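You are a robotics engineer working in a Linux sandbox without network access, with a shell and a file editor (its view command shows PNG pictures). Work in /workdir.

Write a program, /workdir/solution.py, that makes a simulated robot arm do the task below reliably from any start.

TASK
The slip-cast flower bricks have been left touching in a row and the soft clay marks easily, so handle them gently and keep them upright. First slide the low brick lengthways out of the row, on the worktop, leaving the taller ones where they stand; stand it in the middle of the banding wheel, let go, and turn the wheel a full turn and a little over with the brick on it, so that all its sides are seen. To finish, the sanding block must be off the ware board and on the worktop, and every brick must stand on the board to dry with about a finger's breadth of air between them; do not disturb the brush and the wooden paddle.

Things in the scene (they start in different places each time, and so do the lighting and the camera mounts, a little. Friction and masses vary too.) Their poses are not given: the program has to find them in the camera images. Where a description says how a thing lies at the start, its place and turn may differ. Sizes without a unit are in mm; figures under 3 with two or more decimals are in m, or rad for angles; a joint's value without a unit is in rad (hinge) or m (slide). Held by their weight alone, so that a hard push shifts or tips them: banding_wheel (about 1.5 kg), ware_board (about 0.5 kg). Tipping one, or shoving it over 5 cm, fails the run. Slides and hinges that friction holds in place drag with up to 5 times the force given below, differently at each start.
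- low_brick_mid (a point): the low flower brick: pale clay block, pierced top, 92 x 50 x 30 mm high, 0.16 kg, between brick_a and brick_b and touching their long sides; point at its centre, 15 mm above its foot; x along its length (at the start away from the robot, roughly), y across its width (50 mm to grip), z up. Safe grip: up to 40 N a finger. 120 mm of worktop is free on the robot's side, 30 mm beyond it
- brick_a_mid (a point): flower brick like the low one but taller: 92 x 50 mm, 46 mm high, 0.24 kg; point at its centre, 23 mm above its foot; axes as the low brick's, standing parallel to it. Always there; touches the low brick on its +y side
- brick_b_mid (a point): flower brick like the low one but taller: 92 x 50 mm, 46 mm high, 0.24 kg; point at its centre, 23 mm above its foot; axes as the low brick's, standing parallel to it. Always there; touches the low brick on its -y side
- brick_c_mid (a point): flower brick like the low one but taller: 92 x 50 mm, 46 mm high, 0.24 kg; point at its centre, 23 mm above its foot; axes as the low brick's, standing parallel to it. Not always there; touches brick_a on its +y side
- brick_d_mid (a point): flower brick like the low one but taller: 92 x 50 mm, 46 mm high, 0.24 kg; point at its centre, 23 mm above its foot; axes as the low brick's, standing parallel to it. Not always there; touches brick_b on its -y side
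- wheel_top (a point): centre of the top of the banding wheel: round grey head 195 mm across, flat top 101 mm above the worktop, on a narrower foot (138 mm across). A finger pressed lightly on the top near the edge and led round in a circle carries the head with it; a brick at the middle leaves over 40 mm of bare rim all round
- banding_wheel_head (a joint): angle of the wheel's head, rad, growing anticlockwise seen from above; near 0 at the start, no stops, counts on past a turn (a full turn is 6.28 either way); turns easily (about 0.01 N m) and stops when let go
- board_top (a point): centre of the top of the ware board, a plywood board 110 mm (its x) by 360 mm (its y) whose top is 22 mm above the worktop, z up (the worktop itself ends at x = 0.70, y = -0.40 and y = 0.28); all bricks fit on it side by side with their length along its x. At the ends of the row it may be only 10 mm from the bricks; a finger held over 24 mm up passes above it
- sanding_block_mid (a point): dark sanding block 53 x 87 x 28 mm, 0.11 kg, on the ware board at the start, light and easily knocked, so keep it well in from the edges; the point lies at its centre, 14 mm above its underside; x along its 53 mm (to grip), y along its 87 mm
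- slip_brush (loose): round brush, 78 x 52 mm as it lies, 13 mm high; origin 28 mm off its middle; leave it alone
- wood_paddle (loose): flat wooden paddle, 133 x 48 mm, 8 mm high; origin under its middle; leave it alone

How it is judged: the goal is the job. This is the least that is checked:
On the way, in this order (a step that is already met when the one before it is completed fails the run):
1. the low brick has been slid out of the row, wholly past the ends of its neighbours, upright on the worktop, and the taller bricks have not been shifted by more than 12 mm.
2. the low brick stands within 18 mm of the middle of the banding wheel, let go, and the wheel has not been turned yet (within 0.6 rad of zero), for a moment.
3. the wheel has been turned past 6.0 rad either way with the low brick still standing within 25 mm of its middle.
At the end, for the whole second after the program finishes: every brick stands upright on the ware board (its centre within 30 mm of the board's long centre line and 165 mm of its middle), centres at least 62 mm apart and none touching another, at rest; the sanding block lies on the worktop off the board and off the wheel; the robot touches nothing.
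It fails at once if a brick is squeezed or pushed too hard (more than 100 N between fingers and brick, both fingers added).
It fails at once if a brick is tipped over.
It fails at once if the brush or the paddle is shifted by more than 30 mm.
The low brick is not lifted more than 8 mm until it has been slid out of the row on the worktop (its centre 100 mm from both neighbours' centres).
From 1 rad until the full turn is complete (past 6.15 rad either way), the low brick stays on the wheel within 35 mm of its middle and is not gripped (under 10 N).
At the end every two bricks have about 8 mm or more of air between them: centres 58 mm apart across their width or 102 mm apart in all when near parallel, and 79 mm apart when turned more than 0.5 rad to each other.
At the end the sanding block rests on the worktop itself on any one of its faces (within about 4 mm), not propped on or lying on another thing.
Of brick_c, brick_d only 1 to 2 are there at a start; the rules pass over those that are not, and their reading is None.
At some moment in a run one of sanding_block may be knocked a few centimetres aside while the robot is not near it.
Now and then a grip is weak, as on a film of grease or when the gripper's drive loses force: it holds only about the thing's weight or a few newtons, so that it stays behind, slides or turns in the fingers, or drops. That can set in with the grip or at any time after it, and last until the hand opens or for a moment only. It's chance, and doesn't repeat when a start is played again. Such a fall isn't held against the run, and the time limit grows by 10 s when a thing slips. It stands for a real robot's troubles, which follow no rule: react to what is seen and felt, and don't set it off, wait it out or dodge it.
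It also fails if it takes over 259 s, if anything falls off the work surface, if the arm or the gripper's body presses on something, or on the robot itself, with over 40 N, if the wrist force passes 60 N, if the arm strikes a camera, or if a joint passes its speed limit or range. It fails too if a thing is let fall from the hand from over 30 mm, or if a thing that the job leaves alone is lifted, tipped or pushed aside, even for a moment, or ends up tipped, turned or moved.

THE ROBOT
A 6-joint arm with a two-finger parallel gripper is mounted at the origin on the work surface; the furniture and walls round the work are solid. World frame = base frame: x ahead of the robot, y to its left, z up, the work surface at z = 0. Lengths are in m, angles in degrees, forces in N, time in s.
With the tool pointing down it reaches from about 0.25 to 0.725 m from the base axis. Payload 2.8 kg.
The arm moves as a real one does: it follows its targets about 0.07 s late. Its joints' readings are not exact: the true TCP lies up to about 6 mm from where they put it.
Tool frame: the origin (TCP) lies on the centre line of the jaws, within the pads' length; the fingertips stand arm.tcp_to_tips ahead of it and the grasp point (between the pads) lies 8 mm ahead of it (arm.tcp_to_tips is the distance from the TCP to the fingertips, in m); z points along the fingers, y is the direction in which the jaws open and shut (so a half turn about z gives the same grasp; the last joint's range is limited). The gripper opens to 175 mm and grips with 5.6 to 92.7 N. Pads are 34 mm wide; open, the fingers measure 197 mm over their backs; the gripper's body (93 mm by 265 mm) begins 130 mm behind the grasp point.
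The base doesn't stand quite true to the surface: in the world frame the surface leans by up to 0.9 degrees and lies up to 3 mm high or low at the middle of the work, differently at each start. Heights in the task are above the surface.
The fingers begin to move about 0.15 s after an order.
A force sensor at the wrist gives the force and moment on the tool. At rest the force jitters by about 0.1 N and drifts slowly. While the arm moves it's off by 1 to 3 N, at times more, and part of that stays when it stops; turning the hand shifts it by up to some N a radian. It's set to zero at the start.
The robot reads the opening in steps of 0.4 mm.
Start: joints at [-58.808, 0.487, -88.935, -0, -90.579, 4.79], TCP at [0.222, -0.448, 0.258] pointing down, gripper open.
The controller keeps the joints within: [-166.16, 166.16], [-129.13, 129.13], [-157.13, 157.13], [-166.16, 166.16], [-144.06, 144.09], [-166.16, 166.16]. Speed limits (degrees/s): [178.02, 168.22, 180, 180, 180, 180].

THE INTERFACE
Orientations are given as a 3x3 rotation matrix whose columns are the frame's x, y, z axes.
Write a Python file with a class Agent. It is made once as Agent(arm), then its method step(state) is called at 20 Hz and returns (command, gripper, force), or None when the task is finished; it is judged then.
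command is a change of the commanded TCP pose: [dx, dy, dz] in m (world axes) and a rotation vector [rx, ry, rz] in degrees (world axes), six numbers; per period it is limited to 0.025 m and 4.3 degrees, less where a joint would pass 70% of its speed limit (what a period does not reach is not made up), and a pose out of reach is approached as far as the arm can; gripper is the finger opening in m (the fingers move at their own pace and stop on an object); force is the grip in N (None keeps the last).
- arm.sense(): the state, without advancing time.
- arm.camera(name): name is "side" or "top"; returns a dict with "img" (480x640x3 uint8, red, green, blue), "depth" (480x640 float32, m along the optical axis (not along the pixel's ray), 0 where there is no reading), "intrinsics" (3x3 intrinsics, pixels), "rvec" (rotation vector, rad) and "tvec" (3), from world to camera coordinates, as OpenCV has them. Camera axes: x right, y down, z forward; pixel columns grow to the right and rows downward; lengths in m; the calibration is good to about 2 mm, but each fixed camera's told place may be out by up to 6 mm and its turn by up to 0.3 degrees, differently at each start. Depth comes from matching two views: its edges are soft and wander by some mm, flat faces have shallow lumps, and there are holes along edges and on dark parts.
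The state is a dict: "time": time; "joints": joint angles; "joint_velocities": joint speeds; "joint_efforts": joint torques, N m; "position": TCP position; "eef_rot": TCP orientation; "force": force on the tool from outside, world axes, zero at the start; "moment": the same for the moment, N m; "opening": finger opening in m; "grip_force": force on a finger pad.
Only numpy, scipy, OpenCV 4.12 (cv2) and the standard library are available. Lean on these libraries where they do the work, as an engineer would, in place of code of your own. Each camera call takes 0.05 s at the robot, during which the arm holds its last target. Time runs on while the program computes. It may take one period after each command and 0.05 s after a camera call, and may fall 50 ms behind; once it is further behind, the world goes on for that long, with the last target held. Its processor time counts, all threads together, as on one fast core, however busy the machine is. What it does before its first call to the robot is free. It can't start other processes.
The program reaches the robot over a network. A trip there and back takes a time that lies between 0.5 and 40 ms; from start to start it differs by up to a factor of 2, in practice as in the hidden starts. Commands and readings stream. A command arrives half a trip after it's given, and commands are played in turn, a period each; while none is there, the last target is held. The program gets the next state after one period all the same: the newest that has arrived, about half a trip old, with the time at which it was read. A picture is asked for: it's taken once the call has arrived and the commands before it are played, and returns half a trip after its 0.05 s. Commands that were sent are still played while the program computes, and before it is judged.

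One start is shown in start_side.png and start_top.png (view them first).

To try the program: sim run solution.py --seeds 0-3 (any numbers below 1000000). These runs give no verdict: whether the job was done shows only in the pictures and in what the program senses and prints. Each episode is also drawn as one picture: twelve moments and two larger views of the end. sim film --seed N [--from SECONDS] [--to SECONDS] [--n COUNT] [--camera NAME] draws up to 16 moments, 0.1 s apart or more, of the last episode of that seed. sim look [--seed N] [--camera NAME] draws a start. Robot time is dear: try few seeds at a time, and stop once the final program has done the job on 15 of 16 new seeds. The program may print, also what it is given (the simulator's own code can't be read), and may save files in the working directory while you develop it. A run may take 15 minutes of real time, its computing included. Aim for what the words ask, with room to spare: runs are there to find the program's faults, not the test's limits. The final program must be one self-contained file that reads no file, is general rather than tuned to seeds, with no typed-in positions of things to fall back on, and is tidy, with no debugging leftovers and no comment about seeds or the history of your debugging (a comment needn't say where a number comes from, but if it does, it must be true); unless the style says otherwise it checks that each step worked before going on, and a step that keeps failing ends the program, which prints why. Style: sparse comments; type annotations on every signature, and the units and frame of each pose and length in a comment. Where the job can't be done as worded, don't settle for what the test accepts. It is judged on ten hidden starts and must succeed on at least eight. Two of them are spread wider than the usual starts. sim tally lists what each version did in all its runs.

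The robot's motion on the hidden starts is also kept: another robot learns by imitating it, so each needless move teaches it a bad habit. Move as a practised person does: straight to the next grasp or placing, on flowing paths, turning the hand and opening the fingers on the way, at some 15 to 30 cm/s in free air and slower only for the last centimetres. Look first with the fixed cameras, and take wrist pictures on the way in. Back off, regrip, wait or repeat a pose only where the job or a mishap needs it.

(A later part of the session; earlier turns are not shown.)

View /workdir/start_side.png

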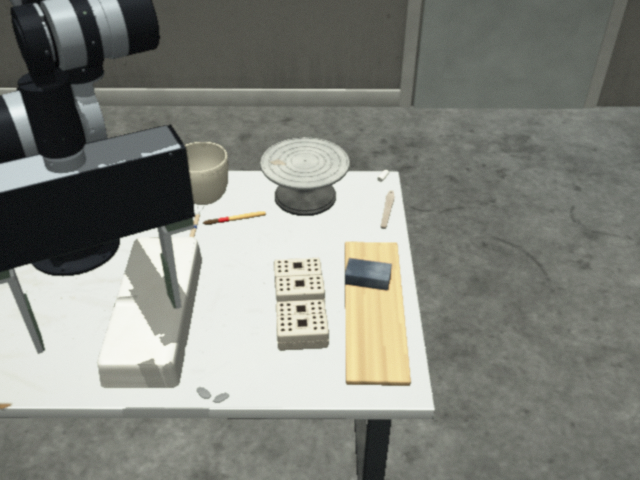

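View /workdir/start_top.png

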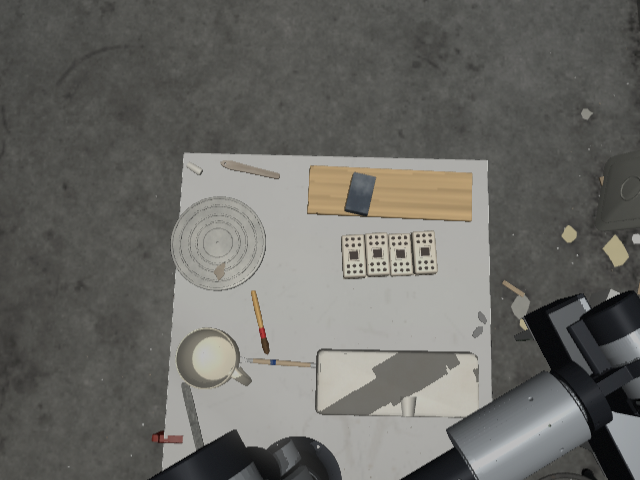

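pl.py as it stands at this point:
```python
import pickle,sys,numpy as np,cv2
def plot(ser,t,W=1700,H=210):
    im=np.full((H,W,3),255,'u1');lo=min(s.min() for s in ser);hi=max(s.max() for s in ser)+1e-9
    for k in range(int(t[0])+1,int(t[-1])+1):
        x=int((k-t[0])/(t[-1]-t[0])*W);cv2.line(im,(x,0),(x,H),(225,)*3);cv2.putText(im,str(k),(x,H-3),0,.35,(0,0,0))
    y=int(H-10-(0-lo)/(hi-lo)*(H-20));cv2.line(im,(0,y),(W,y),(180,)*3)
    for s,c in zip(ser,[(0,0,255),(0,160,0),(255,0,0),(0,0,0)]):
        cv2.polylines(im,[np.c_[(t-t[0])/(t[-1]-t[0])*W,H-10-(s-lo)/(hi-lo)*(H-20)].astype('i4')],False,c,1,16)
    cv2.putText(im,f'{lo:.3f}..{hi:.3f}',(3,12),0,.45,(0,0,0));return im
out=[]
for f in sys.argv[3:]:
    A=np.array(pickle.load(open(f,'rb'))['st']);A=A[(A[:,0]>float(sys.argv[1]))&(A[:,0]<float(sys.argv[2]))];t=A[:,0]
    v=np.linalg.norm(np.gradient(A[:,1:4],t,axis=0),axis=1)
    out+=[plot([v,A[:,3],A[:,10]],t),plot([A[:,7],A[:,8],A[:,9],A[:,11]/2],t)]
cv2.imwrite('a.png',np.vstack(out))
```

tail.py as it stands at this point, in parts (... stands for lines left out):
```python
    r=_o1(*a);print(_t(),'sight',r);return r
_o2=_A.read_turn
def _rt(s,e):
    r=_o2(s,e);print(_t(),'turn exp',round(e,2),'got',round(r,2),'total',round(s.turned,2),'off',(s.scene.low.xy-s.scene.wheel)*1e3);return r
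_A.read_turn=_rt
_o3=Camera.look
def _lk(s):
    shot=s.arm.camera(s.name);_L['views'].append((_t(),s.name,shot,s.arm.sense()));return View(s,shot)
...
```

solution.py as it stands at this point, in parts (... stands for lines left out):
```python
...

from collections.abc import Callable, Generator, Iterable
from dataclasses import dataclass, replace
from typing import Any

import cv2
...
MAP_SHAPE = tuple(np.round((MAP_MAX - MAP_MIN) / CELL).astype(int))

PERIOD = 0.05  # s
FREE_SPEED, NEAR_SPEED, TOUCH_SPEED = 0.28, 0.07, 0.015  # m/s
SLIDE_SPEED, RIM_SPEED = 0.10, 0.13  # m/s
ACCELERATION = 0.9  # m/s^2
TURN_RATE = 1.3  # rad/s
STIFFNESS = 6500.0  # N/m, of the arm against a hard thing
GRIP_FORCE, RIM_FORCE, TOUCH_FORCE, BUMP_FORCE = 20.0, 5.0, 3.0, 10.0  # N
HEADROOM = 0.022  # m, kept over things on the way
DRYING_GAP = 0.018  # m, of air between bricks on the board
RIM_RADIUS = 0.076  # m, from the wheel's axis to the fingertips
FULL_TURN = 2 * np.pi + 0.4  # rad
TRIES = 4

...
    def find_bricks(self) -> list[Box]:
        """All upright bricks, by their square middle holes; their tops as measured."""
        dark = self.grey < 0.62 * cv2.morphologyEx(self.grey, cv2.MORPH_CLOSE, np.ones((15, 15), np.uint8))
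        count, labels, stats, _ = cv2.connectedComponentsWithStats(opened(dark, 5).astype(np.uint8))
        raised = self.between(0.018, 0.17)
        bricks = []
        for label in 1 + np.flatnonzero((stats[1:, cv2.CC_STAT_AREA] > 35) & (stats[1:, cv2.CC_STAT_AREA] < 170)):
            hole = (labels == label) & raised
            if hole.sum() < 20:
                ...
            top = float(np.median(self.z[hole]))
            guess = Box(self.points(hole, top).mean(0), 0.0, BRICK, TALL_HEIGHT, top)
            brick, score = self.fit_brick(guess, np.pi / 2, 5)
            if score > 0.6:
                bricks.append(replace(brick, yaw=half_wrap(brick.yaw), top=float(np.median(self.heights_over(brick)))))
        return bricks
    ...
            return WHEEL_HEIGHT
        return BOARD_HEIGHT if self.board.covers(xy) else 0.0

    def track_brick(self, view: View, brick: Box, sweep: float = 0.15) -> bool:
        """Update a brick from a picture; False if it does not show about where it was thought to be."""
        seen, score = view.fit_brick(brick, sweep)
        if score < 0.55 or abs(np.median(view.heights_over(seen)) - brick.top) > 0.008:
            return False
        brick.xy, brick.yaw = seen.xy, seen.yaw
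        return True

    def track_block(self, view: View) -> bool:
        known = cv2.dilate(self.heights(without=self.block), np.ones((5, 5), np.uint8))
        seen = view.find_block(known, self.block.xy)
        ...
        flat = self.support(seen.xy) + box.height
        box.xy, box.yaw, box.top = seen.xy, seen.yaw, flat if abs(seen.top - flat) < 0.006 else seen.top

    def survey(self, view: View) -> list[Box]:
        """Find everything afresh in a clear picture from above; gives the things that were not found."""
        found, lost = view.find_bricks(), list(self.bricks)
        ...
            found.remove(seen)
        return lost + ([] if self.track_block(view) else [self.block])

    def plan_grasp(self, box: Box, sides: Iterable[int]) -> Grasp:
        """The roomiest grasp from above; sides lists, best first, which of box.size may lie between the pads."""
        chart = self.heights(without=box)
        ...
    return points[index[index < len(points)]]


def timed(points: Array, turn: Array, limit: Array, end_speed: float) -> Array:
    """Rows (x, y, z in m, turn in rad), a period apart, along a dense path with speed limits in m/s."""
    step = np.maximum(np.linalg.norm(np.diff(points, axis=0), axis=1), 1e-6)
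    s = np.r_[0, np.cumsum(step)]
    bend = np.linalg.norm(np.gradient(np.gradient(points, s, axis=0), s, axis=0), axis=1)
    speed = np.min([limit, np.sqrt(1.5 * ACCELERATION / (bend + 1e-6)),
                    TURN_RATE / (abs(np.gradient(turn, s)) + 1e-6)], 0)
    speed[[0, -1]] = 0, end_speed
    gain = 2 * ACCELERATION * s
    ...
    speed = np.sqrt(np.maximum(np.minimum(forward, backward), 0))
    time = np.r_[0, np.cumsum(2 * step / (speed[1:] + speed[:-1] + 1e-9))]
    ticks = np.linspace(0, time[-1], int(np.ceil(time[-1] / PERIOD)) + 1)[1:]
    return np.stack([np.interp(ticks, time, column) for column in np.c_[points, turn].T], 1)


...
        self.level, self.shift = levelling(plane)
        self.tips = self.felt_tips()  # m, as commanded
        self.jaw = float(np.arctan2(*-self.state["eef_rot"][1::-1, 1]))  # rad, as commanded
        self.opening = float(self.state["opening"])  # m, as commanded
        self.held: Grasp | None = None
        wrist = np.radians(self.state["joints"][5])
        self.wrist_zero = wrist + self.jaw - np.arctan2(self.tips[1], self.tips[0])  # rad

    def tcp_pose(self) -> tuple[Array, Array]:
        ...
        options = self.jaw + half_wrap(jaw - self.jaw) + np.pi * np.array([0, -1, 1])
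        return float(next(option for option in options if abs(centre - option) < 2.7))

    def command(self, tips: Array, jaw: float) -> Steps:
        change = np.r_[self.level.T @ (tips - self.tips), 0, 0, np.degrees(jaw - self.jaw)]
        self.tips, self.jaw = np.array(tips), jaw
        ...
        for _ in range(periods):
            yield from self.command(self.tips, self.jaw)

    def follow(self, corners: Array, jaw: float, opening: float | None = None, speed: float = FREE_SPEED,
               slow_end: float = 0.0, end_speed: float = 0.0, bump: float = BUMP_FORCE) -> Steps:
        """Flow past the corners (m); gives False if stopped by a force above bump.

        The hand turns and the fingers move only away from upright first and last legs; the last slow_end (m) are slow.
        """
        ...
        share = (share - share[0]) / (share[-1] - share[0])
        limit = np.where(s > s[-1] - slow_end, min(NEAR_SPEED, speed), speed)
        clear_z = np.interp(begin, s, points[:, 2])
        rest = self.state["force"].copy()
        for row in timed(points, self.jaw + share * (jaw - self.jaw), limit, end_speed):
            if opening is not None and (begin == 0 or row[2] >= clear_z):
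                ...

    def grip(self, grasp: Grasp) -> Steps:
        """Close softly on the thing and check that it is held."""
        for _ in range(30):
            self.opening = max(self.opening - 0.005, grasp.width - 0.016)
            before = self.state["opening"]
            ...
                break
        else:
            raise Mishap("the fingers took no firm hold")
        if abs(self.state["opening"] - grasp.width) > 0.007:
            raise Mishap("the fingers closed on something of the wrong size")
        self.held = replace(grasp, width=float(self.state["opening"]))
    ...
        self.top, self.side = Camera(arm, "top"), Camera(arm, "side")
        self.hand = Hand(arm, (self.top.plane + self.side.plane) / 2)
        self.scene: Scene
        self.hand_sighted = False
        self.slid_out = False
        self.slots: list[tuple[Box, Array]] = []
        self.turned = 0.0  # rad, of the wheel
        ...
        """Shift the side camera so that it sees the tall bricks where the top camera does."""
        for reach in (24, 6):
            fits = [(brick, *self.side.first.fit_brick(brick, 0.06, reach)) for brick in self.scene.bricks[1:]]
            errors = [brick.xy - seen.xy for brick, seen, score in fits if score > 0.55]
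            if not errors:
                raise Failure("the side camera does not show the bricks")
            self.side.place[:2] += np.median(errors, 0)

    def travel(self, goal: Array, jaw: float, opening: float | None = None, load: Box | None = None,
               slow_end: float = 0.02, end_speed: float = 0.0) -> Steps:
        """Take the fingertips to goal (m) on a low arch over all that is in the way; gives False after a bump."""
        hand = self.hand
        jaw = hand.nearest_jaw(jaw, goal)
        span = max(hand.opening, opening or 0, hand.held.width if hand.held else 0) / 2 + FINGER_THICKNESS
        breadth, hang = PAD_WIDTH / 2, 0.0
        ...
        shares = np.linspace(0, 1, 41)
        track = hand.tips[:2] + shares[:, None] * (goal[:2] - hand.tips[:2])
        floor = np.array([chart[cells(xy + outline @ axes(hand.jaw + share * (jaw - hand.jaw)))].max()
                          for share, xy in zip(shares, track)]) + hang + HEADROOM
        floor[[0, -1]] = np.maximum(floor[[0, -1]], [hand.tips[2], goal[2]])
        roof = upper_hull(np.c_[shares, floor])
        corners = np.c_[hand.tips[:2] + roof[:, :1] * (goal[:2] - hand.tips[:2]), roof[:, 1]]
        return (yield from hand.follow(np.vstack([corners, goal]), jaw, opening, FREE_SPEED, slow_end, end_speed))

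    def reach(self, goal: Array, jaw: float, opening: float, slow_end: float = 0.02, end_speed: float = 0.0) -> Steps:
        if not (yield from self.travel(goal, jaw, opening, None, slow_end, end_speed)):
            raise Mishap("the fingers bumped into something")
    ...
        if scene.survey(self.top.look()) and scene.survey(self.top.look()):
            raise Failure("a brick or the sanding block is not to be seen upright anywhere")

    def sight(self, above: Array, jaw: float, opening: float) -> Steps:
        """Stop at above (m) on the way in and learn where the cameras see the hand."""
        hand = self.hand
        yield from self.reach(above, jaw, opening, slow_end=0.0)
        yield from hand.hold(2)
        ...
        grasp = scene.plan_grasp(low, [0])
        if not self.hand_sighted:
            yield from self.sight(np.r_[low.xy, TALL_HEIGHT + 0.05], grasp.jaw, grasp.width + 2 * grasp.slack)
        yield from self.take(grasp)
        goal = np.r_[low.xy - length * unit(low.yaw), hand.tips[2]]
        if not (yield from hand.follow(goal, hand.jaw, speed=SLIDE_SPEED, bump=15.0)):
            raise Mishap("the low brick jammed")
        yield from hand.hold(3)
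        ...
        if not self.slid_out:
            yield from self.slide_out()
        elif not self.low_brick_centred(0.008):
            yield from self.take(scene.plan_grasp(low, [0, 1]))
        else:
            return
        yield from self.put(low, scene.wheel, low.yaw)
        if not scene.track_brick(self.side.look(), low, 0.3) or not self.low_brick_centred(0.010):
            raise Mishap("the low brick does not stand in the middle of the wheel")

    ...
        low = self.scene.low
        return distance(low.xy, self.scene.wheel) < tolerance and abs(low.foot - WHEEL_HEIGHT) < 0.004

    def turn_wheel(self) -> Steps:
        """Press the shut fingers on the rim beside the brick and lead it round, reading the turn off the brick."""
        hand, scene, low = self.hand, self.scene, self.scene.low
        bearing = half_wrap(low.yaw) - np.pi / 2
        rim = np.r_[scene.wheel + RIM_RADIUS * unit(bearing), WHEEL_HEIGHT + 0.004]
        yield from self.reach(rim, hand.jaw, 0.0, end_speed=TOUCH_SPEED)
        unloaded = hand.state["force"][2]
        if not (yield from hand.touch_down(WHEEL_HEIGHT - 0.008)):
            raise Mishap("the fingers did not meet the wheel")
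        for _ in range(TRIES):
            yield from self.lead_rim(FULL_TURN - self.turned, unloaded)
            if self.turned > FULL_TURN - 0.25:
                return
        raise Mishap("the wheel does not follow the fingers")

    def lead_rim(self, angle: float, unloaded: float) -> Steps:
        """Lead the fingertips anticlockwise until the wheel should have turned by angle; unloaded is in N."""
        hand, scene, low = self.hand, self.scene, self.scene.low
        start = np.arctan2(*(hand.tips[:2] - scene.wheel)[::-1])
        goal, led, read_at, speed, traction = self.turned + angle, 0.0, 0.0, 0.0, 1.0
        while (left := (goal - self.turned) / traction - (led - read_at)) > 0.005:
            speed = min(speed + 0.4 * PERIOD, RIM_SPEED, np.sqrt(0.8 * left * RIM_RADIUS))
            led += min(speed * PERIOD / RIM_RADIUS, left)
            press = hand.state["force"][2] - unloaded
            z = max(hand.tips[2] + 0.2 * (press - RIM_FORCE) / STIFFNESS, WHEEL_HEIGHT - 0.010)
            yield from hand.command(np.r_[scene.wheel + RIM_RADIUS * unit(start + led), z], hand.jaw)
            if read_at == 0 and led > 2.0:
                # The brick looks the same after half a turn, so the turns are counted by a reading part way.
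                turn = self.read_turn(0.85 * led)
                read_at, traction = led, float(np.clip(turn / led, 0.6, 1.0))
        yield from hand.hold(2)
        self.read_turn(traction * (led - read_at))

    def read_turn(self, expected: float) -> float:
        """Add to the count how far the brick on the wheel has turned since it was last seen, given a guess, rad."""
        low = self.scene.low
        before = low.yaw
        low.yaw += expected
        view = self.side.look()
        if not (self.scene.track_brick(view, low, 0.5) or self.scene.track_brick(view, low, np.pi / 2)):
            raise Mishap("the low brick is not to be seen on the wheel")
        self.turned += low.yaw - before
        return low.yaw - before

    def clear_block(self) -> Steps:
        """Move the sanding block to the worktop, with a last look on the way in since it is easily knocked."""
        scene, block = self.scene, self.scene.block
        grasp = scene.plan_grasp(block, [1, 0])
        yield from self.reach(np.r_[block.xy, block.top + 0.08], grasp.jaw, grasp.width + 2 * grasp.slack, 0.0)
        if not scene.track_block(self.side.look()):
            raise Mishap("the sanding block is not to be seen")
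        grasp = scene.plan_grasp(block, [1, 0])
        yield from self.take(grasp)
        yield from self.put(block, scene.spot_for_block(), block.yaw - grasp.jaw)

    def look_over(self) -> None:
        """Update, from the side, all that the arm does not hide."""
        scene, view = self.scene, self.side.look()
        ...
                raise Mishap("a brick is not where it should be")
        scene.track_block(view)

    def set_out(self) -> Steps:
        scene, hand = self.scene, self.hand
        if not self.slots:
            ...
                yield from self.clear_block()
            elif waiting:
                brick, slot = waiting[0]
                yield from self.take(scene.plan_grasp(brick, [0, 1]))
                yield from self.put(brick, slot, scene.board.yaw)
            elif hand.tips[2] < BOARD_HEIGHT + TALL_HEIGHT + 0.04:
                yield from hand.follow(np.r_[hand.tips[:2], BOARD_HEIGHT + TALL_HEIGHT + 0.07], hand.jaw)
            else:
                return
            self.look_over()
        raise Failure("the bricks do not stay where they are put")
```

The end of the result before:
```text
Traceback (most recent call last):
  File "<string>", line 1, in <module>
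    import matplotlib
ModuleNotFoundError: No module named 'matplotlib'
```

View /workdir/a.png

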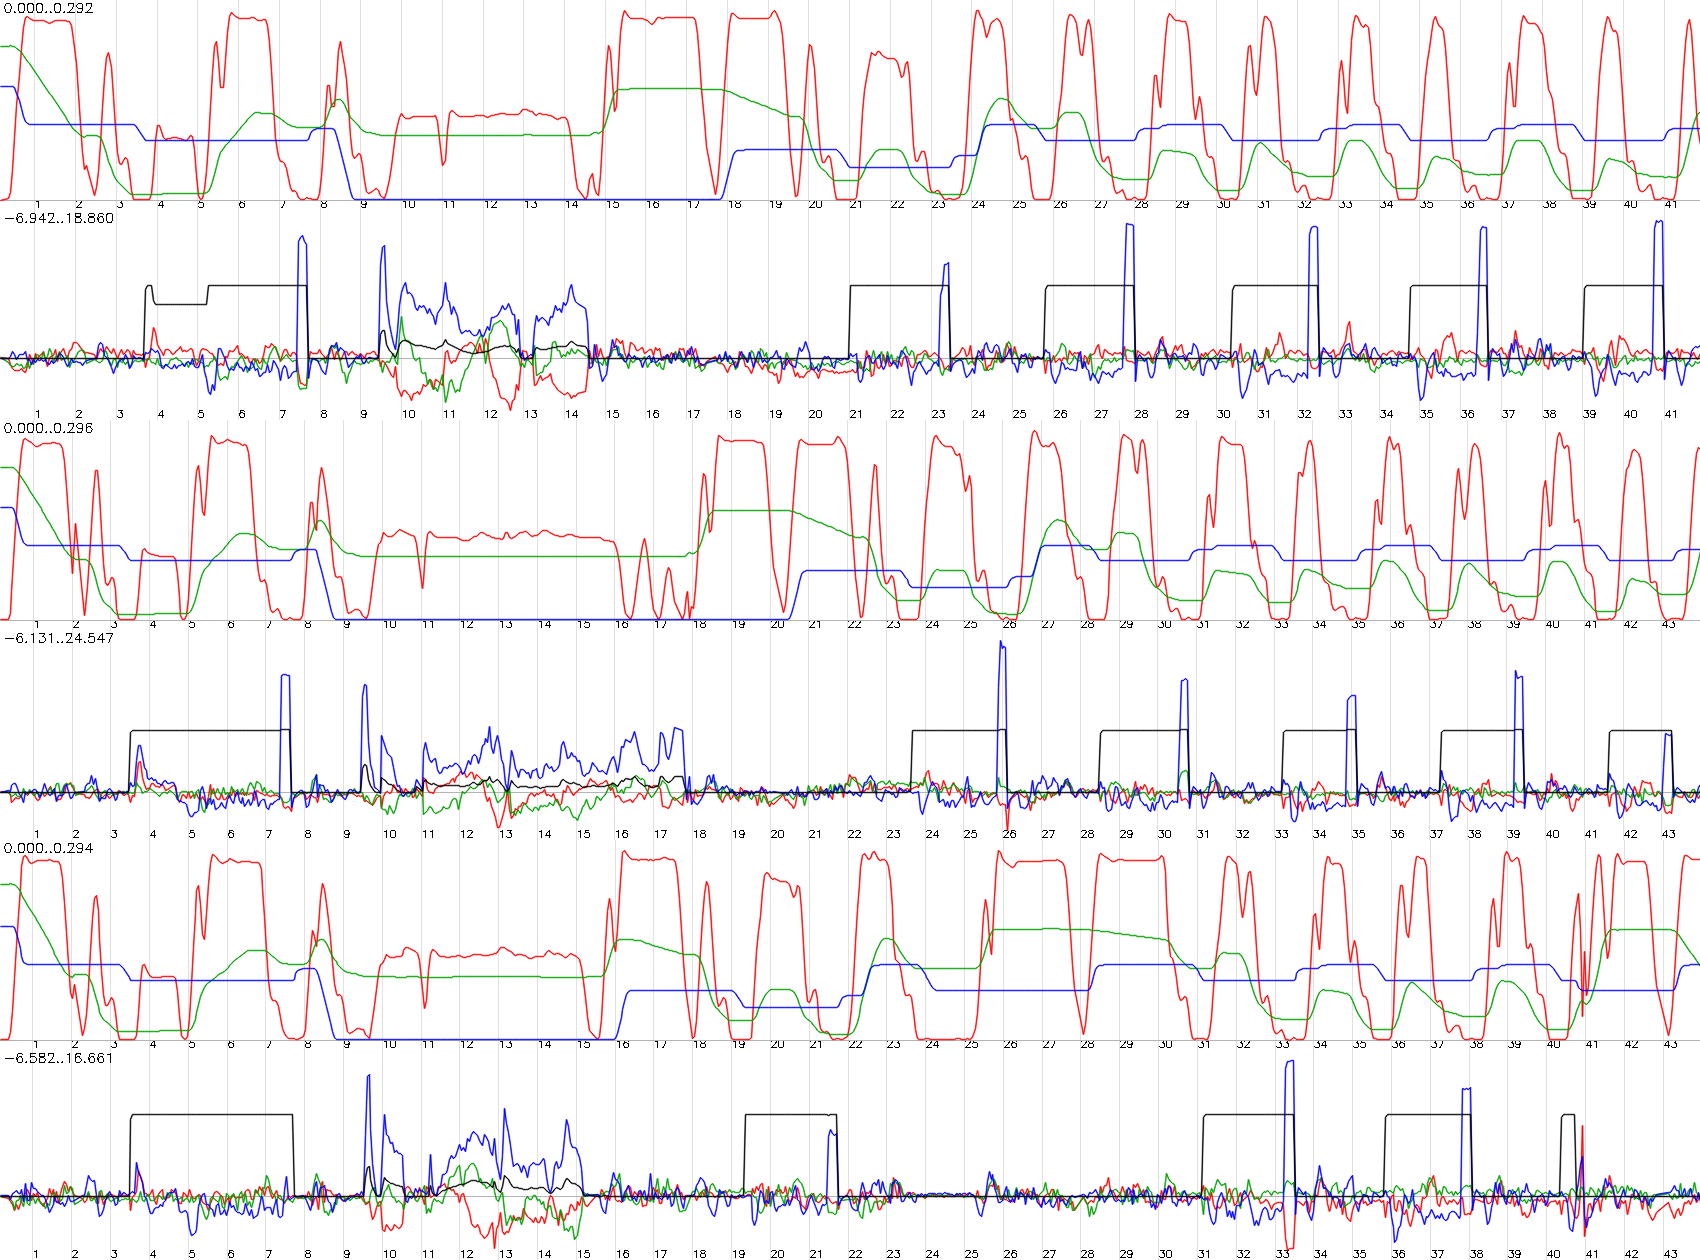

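```bash
cd /workdir; sim film --seed 1 --from 9.5 --to 17 --n 16 --camera side; python3 - <<'E'
import pickle,glob,cv2,numpy as np
r=[]
for k in range(3):
    L=pickle.load(open(glob.glob(f'logs/{k}_*')[0],'rb'))
    V=[L['first']['side'][0]]+[v[2]['img'] for v in L['views'] if v[1]=='side' and v[0]>5][:3]+[[v[2]['img'] for v in L['views'] if v[1]=='side'][-1]]
    r.append(np.hstack([cv2.resize(v[105:225,250:410,::-1],None,fx=2.3,fy=2.3,interpolation=2) for v in V]))
cv2.imwrite('a.png',np.vstack(r))
E
```

View /workdir/a.png

```text
picture: /workdir/pics/part_0_1.png
```

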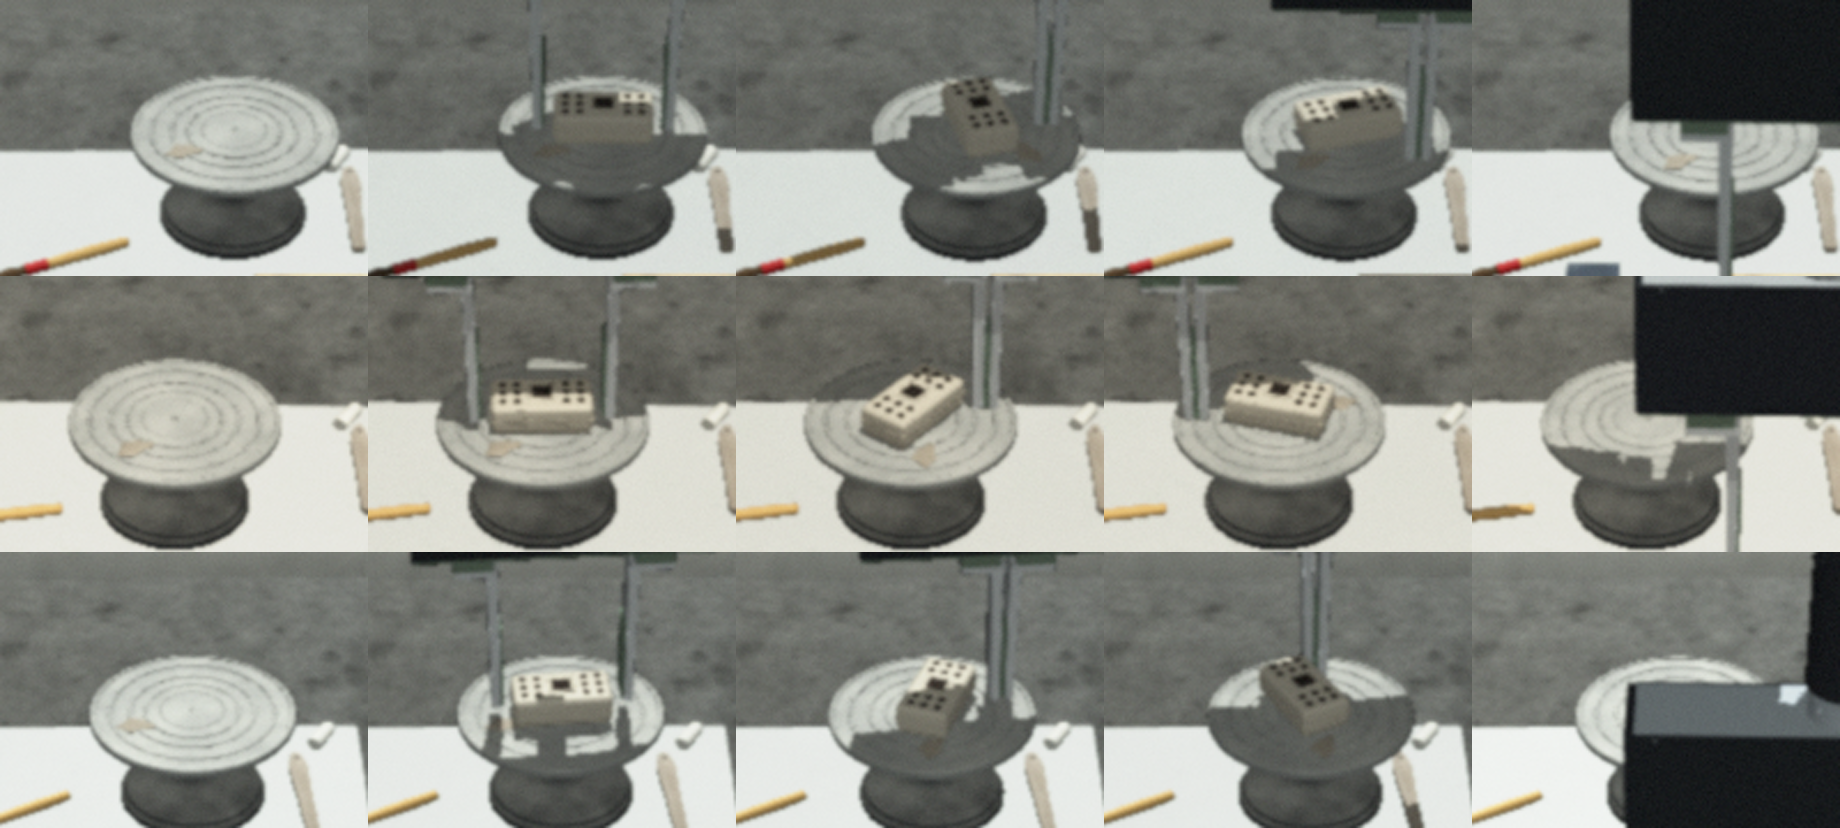

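```bash
cd /workdir; python3 - <<'E'
s=open('solution.py').read()
def rep(a,b):
    global s
    assert s.count(a)==1,(s.count(a),a)
    s=s.replace(a,b)
def sect(a,b,new):
    global s
    i=s.index(a);j=s.index(b,i) if b else len(s);s=s[:i]+new+s[j:]
rep("0.28, 0.07, 0.015","0.28, 0.08, 0.010")
rep("20.0, 5.0, 3.0, 10.0","20.0, 5.5, 3.0, 10.0")
rep("RIM_RADIUS = 0.076  # m, from the wheel's axis to the fingertips\n","RIM_RADIUS = 0.078  # m, from the wheel's axis to where the fingertips touch it\nRIM_LEAN = 0.07  # rad, so that one known end of the fingertips touches the wheel\n")
rep("FULL_TURN = 2 * np.pi + 0.4","FULL_TURN = 2 * np.pi + 0.45")
rep("TRIES = 4\n","MATCH = 0.68  # least score at which the hole pattern counts as seen\nTRIES = 4\n")
rep("if score > 0.6:","if score > MATCH:")
rep("if score > 0.55]","if score > MATCH]")
rep("opened(dark, 5)","opened(dark, 4)")
rep("(stats[1:, cv2.CC_STAT_AREA] > 35)","(stats[1:, cv2.CC_STAT_AREA] > 28)")
sect("    def track_brick","    def track_block",'''    def track_brick(self, view: View, brick: Box, sweep: float = 0.15) -> bool:
        """Update a brick from a picture; False if it does not show about where it was thought to be."""
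        seen, score = view.fit_brick(brick, sweep)
        if score < MATCH or abs(np.median(view.heights_over(seen)) - brick.top) > 0.008:
            return False
        brick.xy, brick.yaw = seen.xy, seen.yaw
        return True

''')
sect("    def survey","    def plan_grasp",'''    def update(self, view: View, handled: Box | None) -> bool:
        """Take in a picture; False if the thing just handled, or a brick that nothing hides, is not found."""
        lost = [brick for brick in self.bricks
                if not self.track_brick(view, brick) and (brick is handled or not view.hides(brick))]
        strays = [seen for seen in (view.find_bricks() if lost else [])
                  if all(distance(seen.xy, brick.xy) > 0.03 for brick in self.bricks if brick not in lost)]
        while strays and lost:
            brick, seen = min(product(lost, strays), key=lambda pair: distance(pair[0].xy, pair[1].xy))
            self.move(brick, seen)
            self.track_brick(view, brick)
            lost.remove(brick)
            strays.remove(seen)
        return (self.track_block(view) or handled is not self.block) and not lost

''')
rep("from typing import Any","from itertools import product\nfrom typing import Any")
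rep("        self.opening = float(self.state[\"opening\"])  # m, as commanded\n","        self.lean = 0.0  # rad, about the jaws' axis, as commanded\n        self.opening = float(self.state[\"opening\"])  # m, as commanded\n")
sect("    def command(","    def follow",'''    def command(self, tips: Array, jaw: float, lean: float) -> Steps:
        turn = Rotation.from_euler("ZX", [jaw, lean]) * Rotation.from_euler("ZX", [self.jaw, self.lean]).inv()
        change = np.r_[self.level.T @ (tips - self.tips), turn.as_rotvec(degrees=True)]
        self.tips, self.jaw, self.lean = np.array(tips), jaw, lean
        yield change, self.opening, GRIP_FORCE
        if self.held and self.state["opening"] < self.held.width - 0.006:
            raise Mishap("the load slipped out of the fingers")

    def move(self, tips: Array) -> Steps:
        yield from self.command(tips, self.jaw, self.lean)

    def hold(self, periods: int) -> Steps:
        for _ in range(periods):
            yield from self.move(self.tips)

''')
rep('''               slow_end: float = 0.0, end_speed: float = 0.0, bump: float = BUMP_FORCE) -> Steps:
        """Flow past the corners (m); gives False if stopped by a force above bump.
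''','''               slow_end: float = 0.0, end_speed: float = 0.0, lean: float = 0.0) -> Steps:
        """Flow past the corners (m); gives False if something pushed back and stopped the hand.
''')
sect("        rest = self.state[\"force\"].copy()","    def grip(",'''        rest, first = self.state["force"].copy(), np.array([self.jaw, self.lean])
        turn = [jaw, lean] - first
        for row in timed(points, share, abs(turn[0]), limit, end_speed):
            if opening is not None and (begin == 0 or row[2] >= clear_z):
                self.opening = opening
            heading = (row[:3] - self.tips) / (np.linalg.norm(row[:3] - self.tips) + 1e-9)
            yield from self.command(row[:3], *(first + row[3] * turn))
            if (rest - self.state["force"]) @ heading > BUMP_FORCE:
                yield from self.move(self.tips + np.clip(self.felt_tips() - self.tips, -0.014, 0.014))
                return False
            rest += 0.1 * (self.state["force"] - rest)
        return True

    def touch_down(self, lowest: float, press: float) -> Steps:
        """Sink slowly until something pushes back and ease off to the force press.

        Gives the upward force read before the touch, or None if nothing is met down to the height lowest, m.
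        """
        forces = [self.state["force"][2]]
        while self.tips[2] > lowest:
            yield from self.move(self.tips - [0, 0, TOUCH_SPEED * PERIOD])
            unloaded = float(np.median(forces[-8:]))
            if self.state["force"][2] - unloaded > TOUCH_FORCE:
                yield from self.hold(2)
                push = self.state["force"][2] - unloaded
                if push > TOUCH_FORCE:
                    yield from self.move(self.tips + [0, 0, (push - press) / STIFFNESS])
                    return unloaded
            forces.append(self.state["force"][2])
        return None

''')
sect("def timed(","    step = np.max",'''def timed(points: Array, share: Array, turn: float, limit: Array, end_speed: float) -> Array:
    """Rows (x, y, z, share), a period apart, along a dense path (m) with speed limits in m/s.

    share is how much of the hand's turn (rad) is done at each point.
    """
''')
rep("abs(np.gradient(turn, s))","turn * abs(np.gradient(share, s))")
rep("np.c_[points, turn].T","np.c_[points, share].T")
sect("        for _ in range(30):","        if abs(self.state[\"opening\"] - grasp.width)",'''        while self.opening > grasp.width - 0.016:
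            self.opening -= 0.005
            yield from self.hold(1)
        for _ in range(8):
            before = self.state["opening"]
            yield from self.hold(1)
            if self.state["grip_force"] > 0.7 * GRIP_FORCE and abs(self.state["opening"] - before) < 0.0005:
                break
        else:
            raise Mishap("the fingers took no firm hold")
''')
rep("        self.hand_sighted = False\n","        self.handled: Box | None = None\n        self.hand_sighted = False\n")
sect("    def travel(","        hand = self.hand\n        jaw =",'''    def travel(self, goal: Array, jaw: float, opening: float | None = None, load: Box | None = None,
               slow_end: float = 0.018, end_speed: float = 0.0, lean: float = 0.0, headroom: float = HEADROOM) -> Steps:
        """Take the fingertips to goal (m) on a low arch over all that is in the way; gives False after a bump."""
''')
rep("+ hang + HEADROOM","+ hang + headroom")
rep("FREE_SPEED, slow_end, end_speed))","FREE_SPEED, slow_end, end_speed, lean))")
sect("    def reach(","    def sight(",'''    def reach(self, goal: Array, jaw: float, opening: float, **manner: float) -> Steps:
        if not (yield from self.travel(goal, jaw, opening, **manner)):
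            raise Mishap("the fingers bumped into something")

    def take(self, box: Box, grasp: Grasp) -> Steps:
        self.handled = box
        yield from self.reach(grasp.tips, grasp.jaw, grasp.width + 2 * grasp.slack)
        yield from self.hand.grip(grasp)

    def put(self, box: Box, xy: Array, yaw: float) -> Steps:
        """Carry the held box to xy (m), stand it there at the heading yaw and let go."""
        hand, grasp = self.hand, self.hand.held
        support = self.scene.support(xy)
        z = support + grasp.tips[2] - box.foot
        # A load that has slid down in the fingers may catch on the way, and meets its support early.
        for headroom in (HEADROOM, HEADROOM + 0.03):
            arrived = yield from self.travel(np.r_[xy, z + 0.003], yaw + grasp.jaw - box.yaw, load=box,
                                             end_speed=TOUCH_SPEED, headroom=headroom)
            if distance(hand.tips, xy) < 0.008:
                break
        else:
            raise Mishap("the load bumped into something")
        if arrived and (yield from hand.touch_down(z - 0.008, 2.0)) is None:
            raise Mishap("the load met nothing to stand on")
        box.xy, box.yaw, box.top = xy, yaw, support + box.height
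        between_neighbours = box is not self.scene.block and grasp.width < np.mean(BRICK)
        yield from hand.release(grasp.width + (0.008 if between_neighbours else 0.018))

    def recover(self) -> Steps:
        """Stand down what is still held, lift the hand clear and find everything again."""
        hand, scene = self.hand, self.scene
        grasp, hand.held = hand.held, None
        if grasp and hand.state["opening"] > grasp.width - 0.006:
            yield from hand.follow(np.r_[hand.tips[:2], 0.005], hand.jaw, speed=0.03)
        hand.opening = min(hand.state["opening"] + 0.02, 0.175)
        if hand.state["grip_force"] > 1:
            yield from hand.hold(5)
        near = hand.tips[:2] + patch(0.07, 0.07)
        clear_z = scene.heights()[cells(near)].max() + 2 * HEADROOM  # m
        yield from hand.follow(np.r_[hand.tips[:2], max(hand.tips[2], clear_z)], hand.jaw)
        yield from hand.hold(3)
        if scene.update(self.side.look(), self.handled):
            return
        aside = np.r_[0.36 * unit(-0.95), WHEEL_HEIGHT + TALL_HEIGHT + HEADROOM]  # m, out of the top camera's way
        if not (yield from self.travel(aside, hand.jaw, slow_end=0.0, headroom=3 * HEADROOM)):
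            raise Failure("the hand is stuck")
        if not any(scene.update(camera.look(), self.handled) for camera in (self.top, self.side, self.top)):
            raise Failure("a brick or the sanding block is not to be seen upright anywhere")

''')
rep("yield from self.take(grasp)\n        goal","yield from self.take(low, grasp)\n        goal")
rep("speed=SLIDE_SPEED, bump=15.0","speed=SLIDE_SPEED")
rep("self.take(scene.plan_grasp(low, [0, 1]))","self.take(low, scene.plan_grasp(low, [0, 1]))")
rep("self.low_brick_centred(0.010)","self.low_brick_centred(0.012)")
sect("    def turn_wheel","    def clear_block",'''    def turn_wheel(self) -> Steps:
        """Press the shut fingers on the rim beside the brick and lead it round, reading the turn off the brick."""
        hand, scene = self.hand, self.scene
        bearing = half_wrap(scene.low.yaw) - np.pi / 2
        lean = np.copysign(RIM_LEAN, np.sin(hand.jaw - bearing))
        centre = scene.wheel + np.sign(lean) * unit(hand.jaw + np.pi / 2) * (PAD_WIDTH / 2 - 0.001)  # m, of the tips' circle
        rim = np.r_[centre + RIM_RADIUS * unit(bearing), WHEEL_HEIGHT + 0.003]
        yield from self.reach(rim, hand.jaw, 0.0, end_speed=TOUCH_SPEED, lean=lean)
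        if (yield from hand.touch_down(WHEEL_HEIGHT - 0.008, RIM_FORCE)) is None:
            raise Mishap("the fingers did not meet the wheel")
        for _ in range(TRIES):
            yield from self.lead_rim(centre)
            if self.turned > FULL_TURN - 0.3:
                return
        raise Mishap("the wheel does not follow the fingers")

    def lead_rim(self, centre: Array) -> Steps:
        """Lead the fingertips anticlockwise about centre (m) until the wheel should have made its turn."""
        hand = self.hand
        radius, start = distance(hand.tips, centre), np.arctan2(*(hand.tips[:2] - centre)[::-1])
        led = read_at = speed = 0.0
        while (left := FULL_TURN - self.turned - (led - read_at)) > 0.005:
            speed = min(speed + 0.4 * PERIOD, RIM_SPEED, np.sqrt(0.8 * left * radius))
            led += min(speed * PERIOD / radius, left)
            # Giving way along the radius keeps the fingers from dragging the wheel's foot.
            force = hand.state["force"] - hand.unloaded
            radius += 0.6 * force[:2] @ unit(start + led) / STIFFNESS
            radius = np.clip(radius, RIM_RADIUS - 0.008, RIM_RADIUS + 0.008)
            z = max(hand.tips[2] + 0.2 * (force[2] - RIM_FORCE) / STIFFNESS, WHEEL_HEIGHT - 0.010)
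            yield from hand.move(np.r_[centre + radius * unit(start + led), z])
            if read_at == 0 and led > 2.0 and left > 1.0:
                # The brick looks the same after half a turn, so the count needs a reading part way.
                self.read_turn(0.7 * led)
                read_at = led
        yield from hand.hold(2)
        self.read_turn(0.95 * (led - read_at))

    def read_turn(self, expected: float) -> None:
        """Add to the count how far the brick on the wheel has turned since it was last seen, given a guess, rad."""
        low = self.scene.low
        before = low.yaw
        if not self.scene.track_brick(self.side.look(), low, np.pi / 2):
            raise Mishap("the low brick is not to be seen on the wheel")
        self.turned += expected + half_wrap(low.yaw - before - expected)

''')
rep("grasp.width + 2 * grasp.slack, 0.0)","grasp.width + 2 * grasp.slack,\n                              slow_end=0.0)")
rep("        grasp = scene.plan_grasp(block, [1, 0])\n        yield from self.reach","        self.handled, grasp = block, scene.plan_grasp(block, [1, 0])\n        yield from self.reach")
rep("yield from self.take(grasp)\n        yield from self.put(block","yield from self.take(block, grasp)\n        yield from self.put(block")
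sect("    def look_over","    def set_out","")
rep("self.take(scene.plan_grasp(brick, [0, 1]))","self.take(brick, scene.plan_grasp(brick, [0, 1]))")
rep("            self.look_over()\n","            if not scene.update(self.side.look(), None):\n                raise Mishap(\"a brick is not where it should be\")\n")
# touch_down keeps the unloaded force on the hand
rep('''        """Sink slowly until something pushes back and ease off to the force press.

        Gives the upward force read before the touch, or None if nothing is met down to the height lowest, m.
        """
        forces = [self.state["force"][2]]''','''        """Sink slowly until something pushes back, then ease off to press (N); False if lowest (m) comes first."""
        forces = [self.state["force"]]''')
sect("            unloaded = float(np.median","    def grip(",'''            self.unloaded = np.median(forces[-8:], 0)
            if self.state["force"][2] - self.unloaded[2] > TOUCH_FORCE:
                yield from self.hold(2)
                push = self.state["force"][2] - self.unloaded[2]
                if push > TOUCH_FORCE:
                    yield from self.move(self.tips + [0, 0, (push - press) / STIFFNESS])
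                    return True
            forces.append(self.state["force"])
        return False

''')
rep("arrived and (yield from hand.touch_down(z - 0.008, 2.0)) is None:","arrived and not (yield from hand.touch_down(z - 0.008, 2.0)):")
rep("if (yield from hand.touch_down(WHEEL_HEIGHT - 0.008, RIM_FORCE)) is None:","if not (yield from hand.touch_down(WHEEL_HEIGHT - 0.008, RIM_FORCE)):")
rep("        self.held: Grasp | None = None\n","        self.held: Grasp | None = None\n        self.unloaded = np.zeros(3)  # N, the wrist's reading just before the last touch\n")
open('solution.py','w').write(s)
t=open('tail.py').read()
t=t.replace("r=_o2(s,e);print(_t(),'turn exp',round(e,2),'got',round(r,2),","r=s.turned;_o2(s,e);r=s.turned-r;print(_t(),'turn exp',round(e,2),'got',round(r,2),")
t=t.replace("_o3=Camera.look","""_o4=Scene.track_brick
def _tb(s,v,b,sweep=.15):
    r=_o4(s,v,b,sweep)
    if _os.path.exists('verbose'):
        q=v.fit_brick(b,.06,3)[1]
        if not r or q<.8:print('   track',v.camera.name,b.xy,r,round(q,2),'hid',v.hides(b))
    return r
Scene.track_brick=_tb
_o5=Scene.track_block
def _tk(s,v):
    p=s.block.xy;r=_o5(s,v)
    if not r or distance(p,s.block.xy)>.004:print(_t(),'  block',v.camera.name,r,(s.block.xy-p)*1e3,s.block.top)
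    return r
Scene.track_block=_tk
_o3=Camera.look""")
open('tail.py','w').write(t)
E
touch verbose; rm logs/*; cat solution.py tail.py > dbg.py; time sim run dbg.py --seeds 0-2;python3 pl.py 0 44 logs/0_* logs/1_* logs/2_*
```

View /workdir/a.png

```text
seed 0: ran (41.83 s, 0.44 s of it while the program computed)
  peaks (forces smoothed over 0.04 s; joint_speed as a share of its limit): {'wrist_N': 13.88, 'joint_speed': 0.53}
  printed:
    2.53 sight [0.0009 0.     0.0018]
    3.83 grip op 0.0921 F 20.0 z 0.009 sl 0.012 f [-0.4 -0.3  1.2]
    7.83 touch_down True z 109.8 exp 110.0
    9.96 touch_down True z 100.4 exp 101.0
    11.31 turn exp 1.44 got 1.83 total 1.83 off [1.3181 1.5432]
    14.48 turn exp 4.66 got 4.44 total 6.27 off [-0.4579 -1.5749]
    15.17 turn exp 0.44 got 0.44 total 6.71 off [1.7402 2.4833]
    15.53 follow BUMP [0.6261 0.1477 0.1005] [-1.5785 -0.9617 -1.261 ]
    15.5 s, trying to set the bricks out to dry: the fingers bumped into something.
    19.28 grip op 0.0500 F 20.0 z 0.030 sl 0.012 f [-2.1 -0.7  0.2]
    21.53 touch_down True z 8.9 exp 8.4
       track side [0.552 0.166] False 0.08 hid True
    24.07 grip op 0.0921 F 20.0 z 0.110 sl 0.012 f [-0.3 -0.   0.6]
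    26.17 touch_down True z 31.5 exp 31.0
    28.75 grip op 0.0921 F 20.0 z 0.015 sl 0.012 f [-0.2 -0.3  0.7]
    30.75 touch_down True z 36.9 exp 37.0
       track side [ 0.4727 -0.238 ] True 0.78 hid False
    31.05   block side True [0.1692 8.6212] 0.028
    33.17 grip op 0.0921 F 19.9 z 0.017 sl 0.012 f [ 0.3 -0.2 -0.1]
    34.92 touch_down True z 39.0 exp 39.0
       track side [ 0.6234 -0.0272] False -0.0 hid True
    35.23   block side True [ 2.5915 -3.3343] 0.028
    37.45 grip op 0.0921 F 19.9 z 0.014 sl 0.012 f [ 0.9  0.5 -0.4]
    39.2 touch_down True z 35.9 exp 35.8
    Done: the bricks stand on the ware board.
    final [((-1, -103), -0.01), ((-1, -34), 0.0), ((-1, 33), -0.01), ((-1, 103), -0.0)] block [0.45   0.0194] 0.028
    logs/1_25608.pkl
seed 1: ran (39.83 s, 0.29 s of it while the program computed)
  peaks (forces smoothed over 0.04 s; joint_speed as a share of its limit): {'wrist_N': 19.68, 'joint_speed': 0.5}
  printed:
    2.33 sight [-0.0057  0.0081 -0.0027]
    3.58 grip op 0.0921 F 20.0 z 0.009 sl 0.012 f [-1.  -0.2  1.1]
    7.38 touch_down True z 112.6 exp 110.0
    9.57 touch_down True z 99.9 exp 101.0
    10.97 turn exp 1.44 got 2.01 total 2.01 off [4.3215 2.3442]
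    14.15 turn exp 4.49 got 4.49 total 6.5 off [ 0.7307 -2.7606]
    17.38 grip op 0.0500 F 20.0 z 0.030 sl 0.012 f [ 0.5  1.4 -0.2]
    19.62 touch_down True z 9.9 exp 8.4
       track side [0.4852 0.116 ] False 0.61 hid True
    19.93   block side True [7.3173 3.7616] 0.028
    22.16 grip op 0.0924 F 19.9 z 0.110 sl 0.012 f [-0.6  0.   3.2]
    24.31 touch_down True z 30.8 exp 31.0
    24.61   block side True [-7.5854 -4.4393] 0.028
    26.94 grip op 0.0921 F 20.0 z 0.028 sl 0.012 f [-0.7 -0.4  0.6]
    28.74 touch_down True z 49.2 exp 50.0
       track side [ 0.6183 -0.0559] False 0.05 hid True
       track side [ 0.4808 -0.1158] False 0.61 hid True
    31.12 grip op 0.0921 F 20.0 z 0.015 sl 0.012 f [-1.  -0.2  2. ]
    33.12 touch_down True z 37.1 exp 37.4
       track side [ 0.6183 -0.0559] False 0.68 hid True
    35.51 grip op 0.0921 F 20.0 z 0.014 sl 0.012 f [-0.8  0.9  2. ]
    37.31 touch_down True z 35.5 exp 35.9
    37.61   block side True [-28.9203 -39.5357] 0.028
    Done: the bricks stand on the ware board.
    final [((-1, -103), -0.0), ((-1, -35), -0.0), ((-1, 34), -0.0), ((-1, 102), -0.02)] block [ 0.3291 -0.0805] 0.028
    logs/0_25948.pkl
seed 2: ran (54.09 s, 1.17 s of it while the program computed)
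  peaks (forces smoothed over 0.04 s; joint_speed as a share of its limit): {'wrist_N': 13.4, 'joint_speed': 0.54}
  printed:
    2.27 sight [0.0012 0.0024 0.0039]
    3.52 grip op 0.0921 F 20.0 z 0.013 sl 0.012 f [ 0.  -0.1  0.2]
    7.92 touch_down True z 113.3 exp 114.3
       track side [0.5318 0.1586] True 0.79 hid False
    10.2 touch_down True z 98.6 exp 101.0
    11.55 turn exp 1.44 got 1.53 total 1.53 off [2.0459 2.0831]
    14.93 turn exp 4.94 got 5.13 total 6.66 off [-0.0301 -1.6933]
    18.48 grip op 0.0500 F 20.0 z 0.030 sl 0.012 f [-0.   0.6 -0.5]
    18.8 s, trying to set the bricks out to dry: the load slipped out of the fingers.
       track side [ 0.5088 -0.3459] True 0.73 hid False
    21.39 grip op 0.0500 F 20.0 z 0.030 sl 0.012 f [-0.1  0.5 -0. ]
    23.59 touch_down True z 9.2 exp 8.4
       track side [0.533  0.1592] False 0.01 hid True
    26.12 grip op 0.0921 F 20.0 z 0.110 sl 0.012 f [-0.1 -0.4  0.3]
    28.27 touch_down True z 30.8 exp 31.0
       track side [ 0.6446 -0.0158] True 0.73 hid False
       track side [ 0.4897 -0.1448] False 0.6 hid False
    28.6 s, trying to set the bricks out to dry: a brick is not where it should be.
       track side [ 0.4897 -0.1448] False 0.64 hid False
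       track side [ 0.5026 -0.2951] False 0.59 hid False
    34.59 grip op 0.0921 F 20.0 z 0.018 sl 0.012 f [-0.1  1.   0.4]
    36.74 touch_down True z 39.1 exp 40.3
       track side [ 0.6423 -0.0851] True 0.69 hid False
       track side [ 0.4929 -0.1949] True 0.76 hid False
    39.27 grip op 0.0921 F 20.0 z 0.016 sl 0.012 f [-0.3 -0.1 -0. ]
    41.17 touch_down True z 37.0 exp 38.2
       track side [ 0.6409 -0.1522] False 0.66 hid False
    41.5 s, trying to set the bricks out to dry: a brick is not where it should be.
    44.52 grip op 0.0921 F 19.9 z 0.014 sl 0.012 f [-0.5 -0.5  0.4]
    46.62 touch_down True z 34.7 exp 35.8
       track side [ 0.6446 -0.0162] False 0.06 hid True
       track side [ 0.6424 -0.0845] False 0.21 hid True
       track side [ 0.6388 -0.2201] False 0.67 hid False
    46.92   block side False [0. 0.] 0.028
    46.9 s, trying to set the bricks out to dry: a brick is not where it should be.
    47.86   block side True [ 40.493 -24.552] 0.028
    49.74 grip op 0.0921 F 20.0 z 0.028 sl 0.012 f [-0.6  0.3  0.3]
    51.59 touch_down True z 48.7 exp 50.0
       track side [ 0.6445 -0.0162] False 0.2 hid True
       track side [ 0.6367 -0.2887] True 0.68 hid False
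       track side [ 0.6424 -0.0846] False 0.11 hid True
       track side [ 0.6405 -0.1528] False 0.31 hid True
    51.89   block side False [0. 0.] 0.028
       track side [ 0.6445 -0.0162] False 0.46 hid True
    Done: the bricks stand on the ware board.
    final [((0, -137), -0.01), ((0, -69), -0.01), ((0, -1), 0.0), ((-1, 68), 0.0), ((0, 136), 0.0)] block [ 0.519 -0.053] 0.028
    logs/2_24912.pkl
seed 0 drawn, picture: /workdir/pics/film_20_0.png
seed 1 drawn, picture: /workdir/pics/film_20_1.png
seed 2 drawn, picture: /workdir/pics/film_20_2.png
3 run

real	2m26.714s
user	0m0.060s
sys	0m0.020s
```

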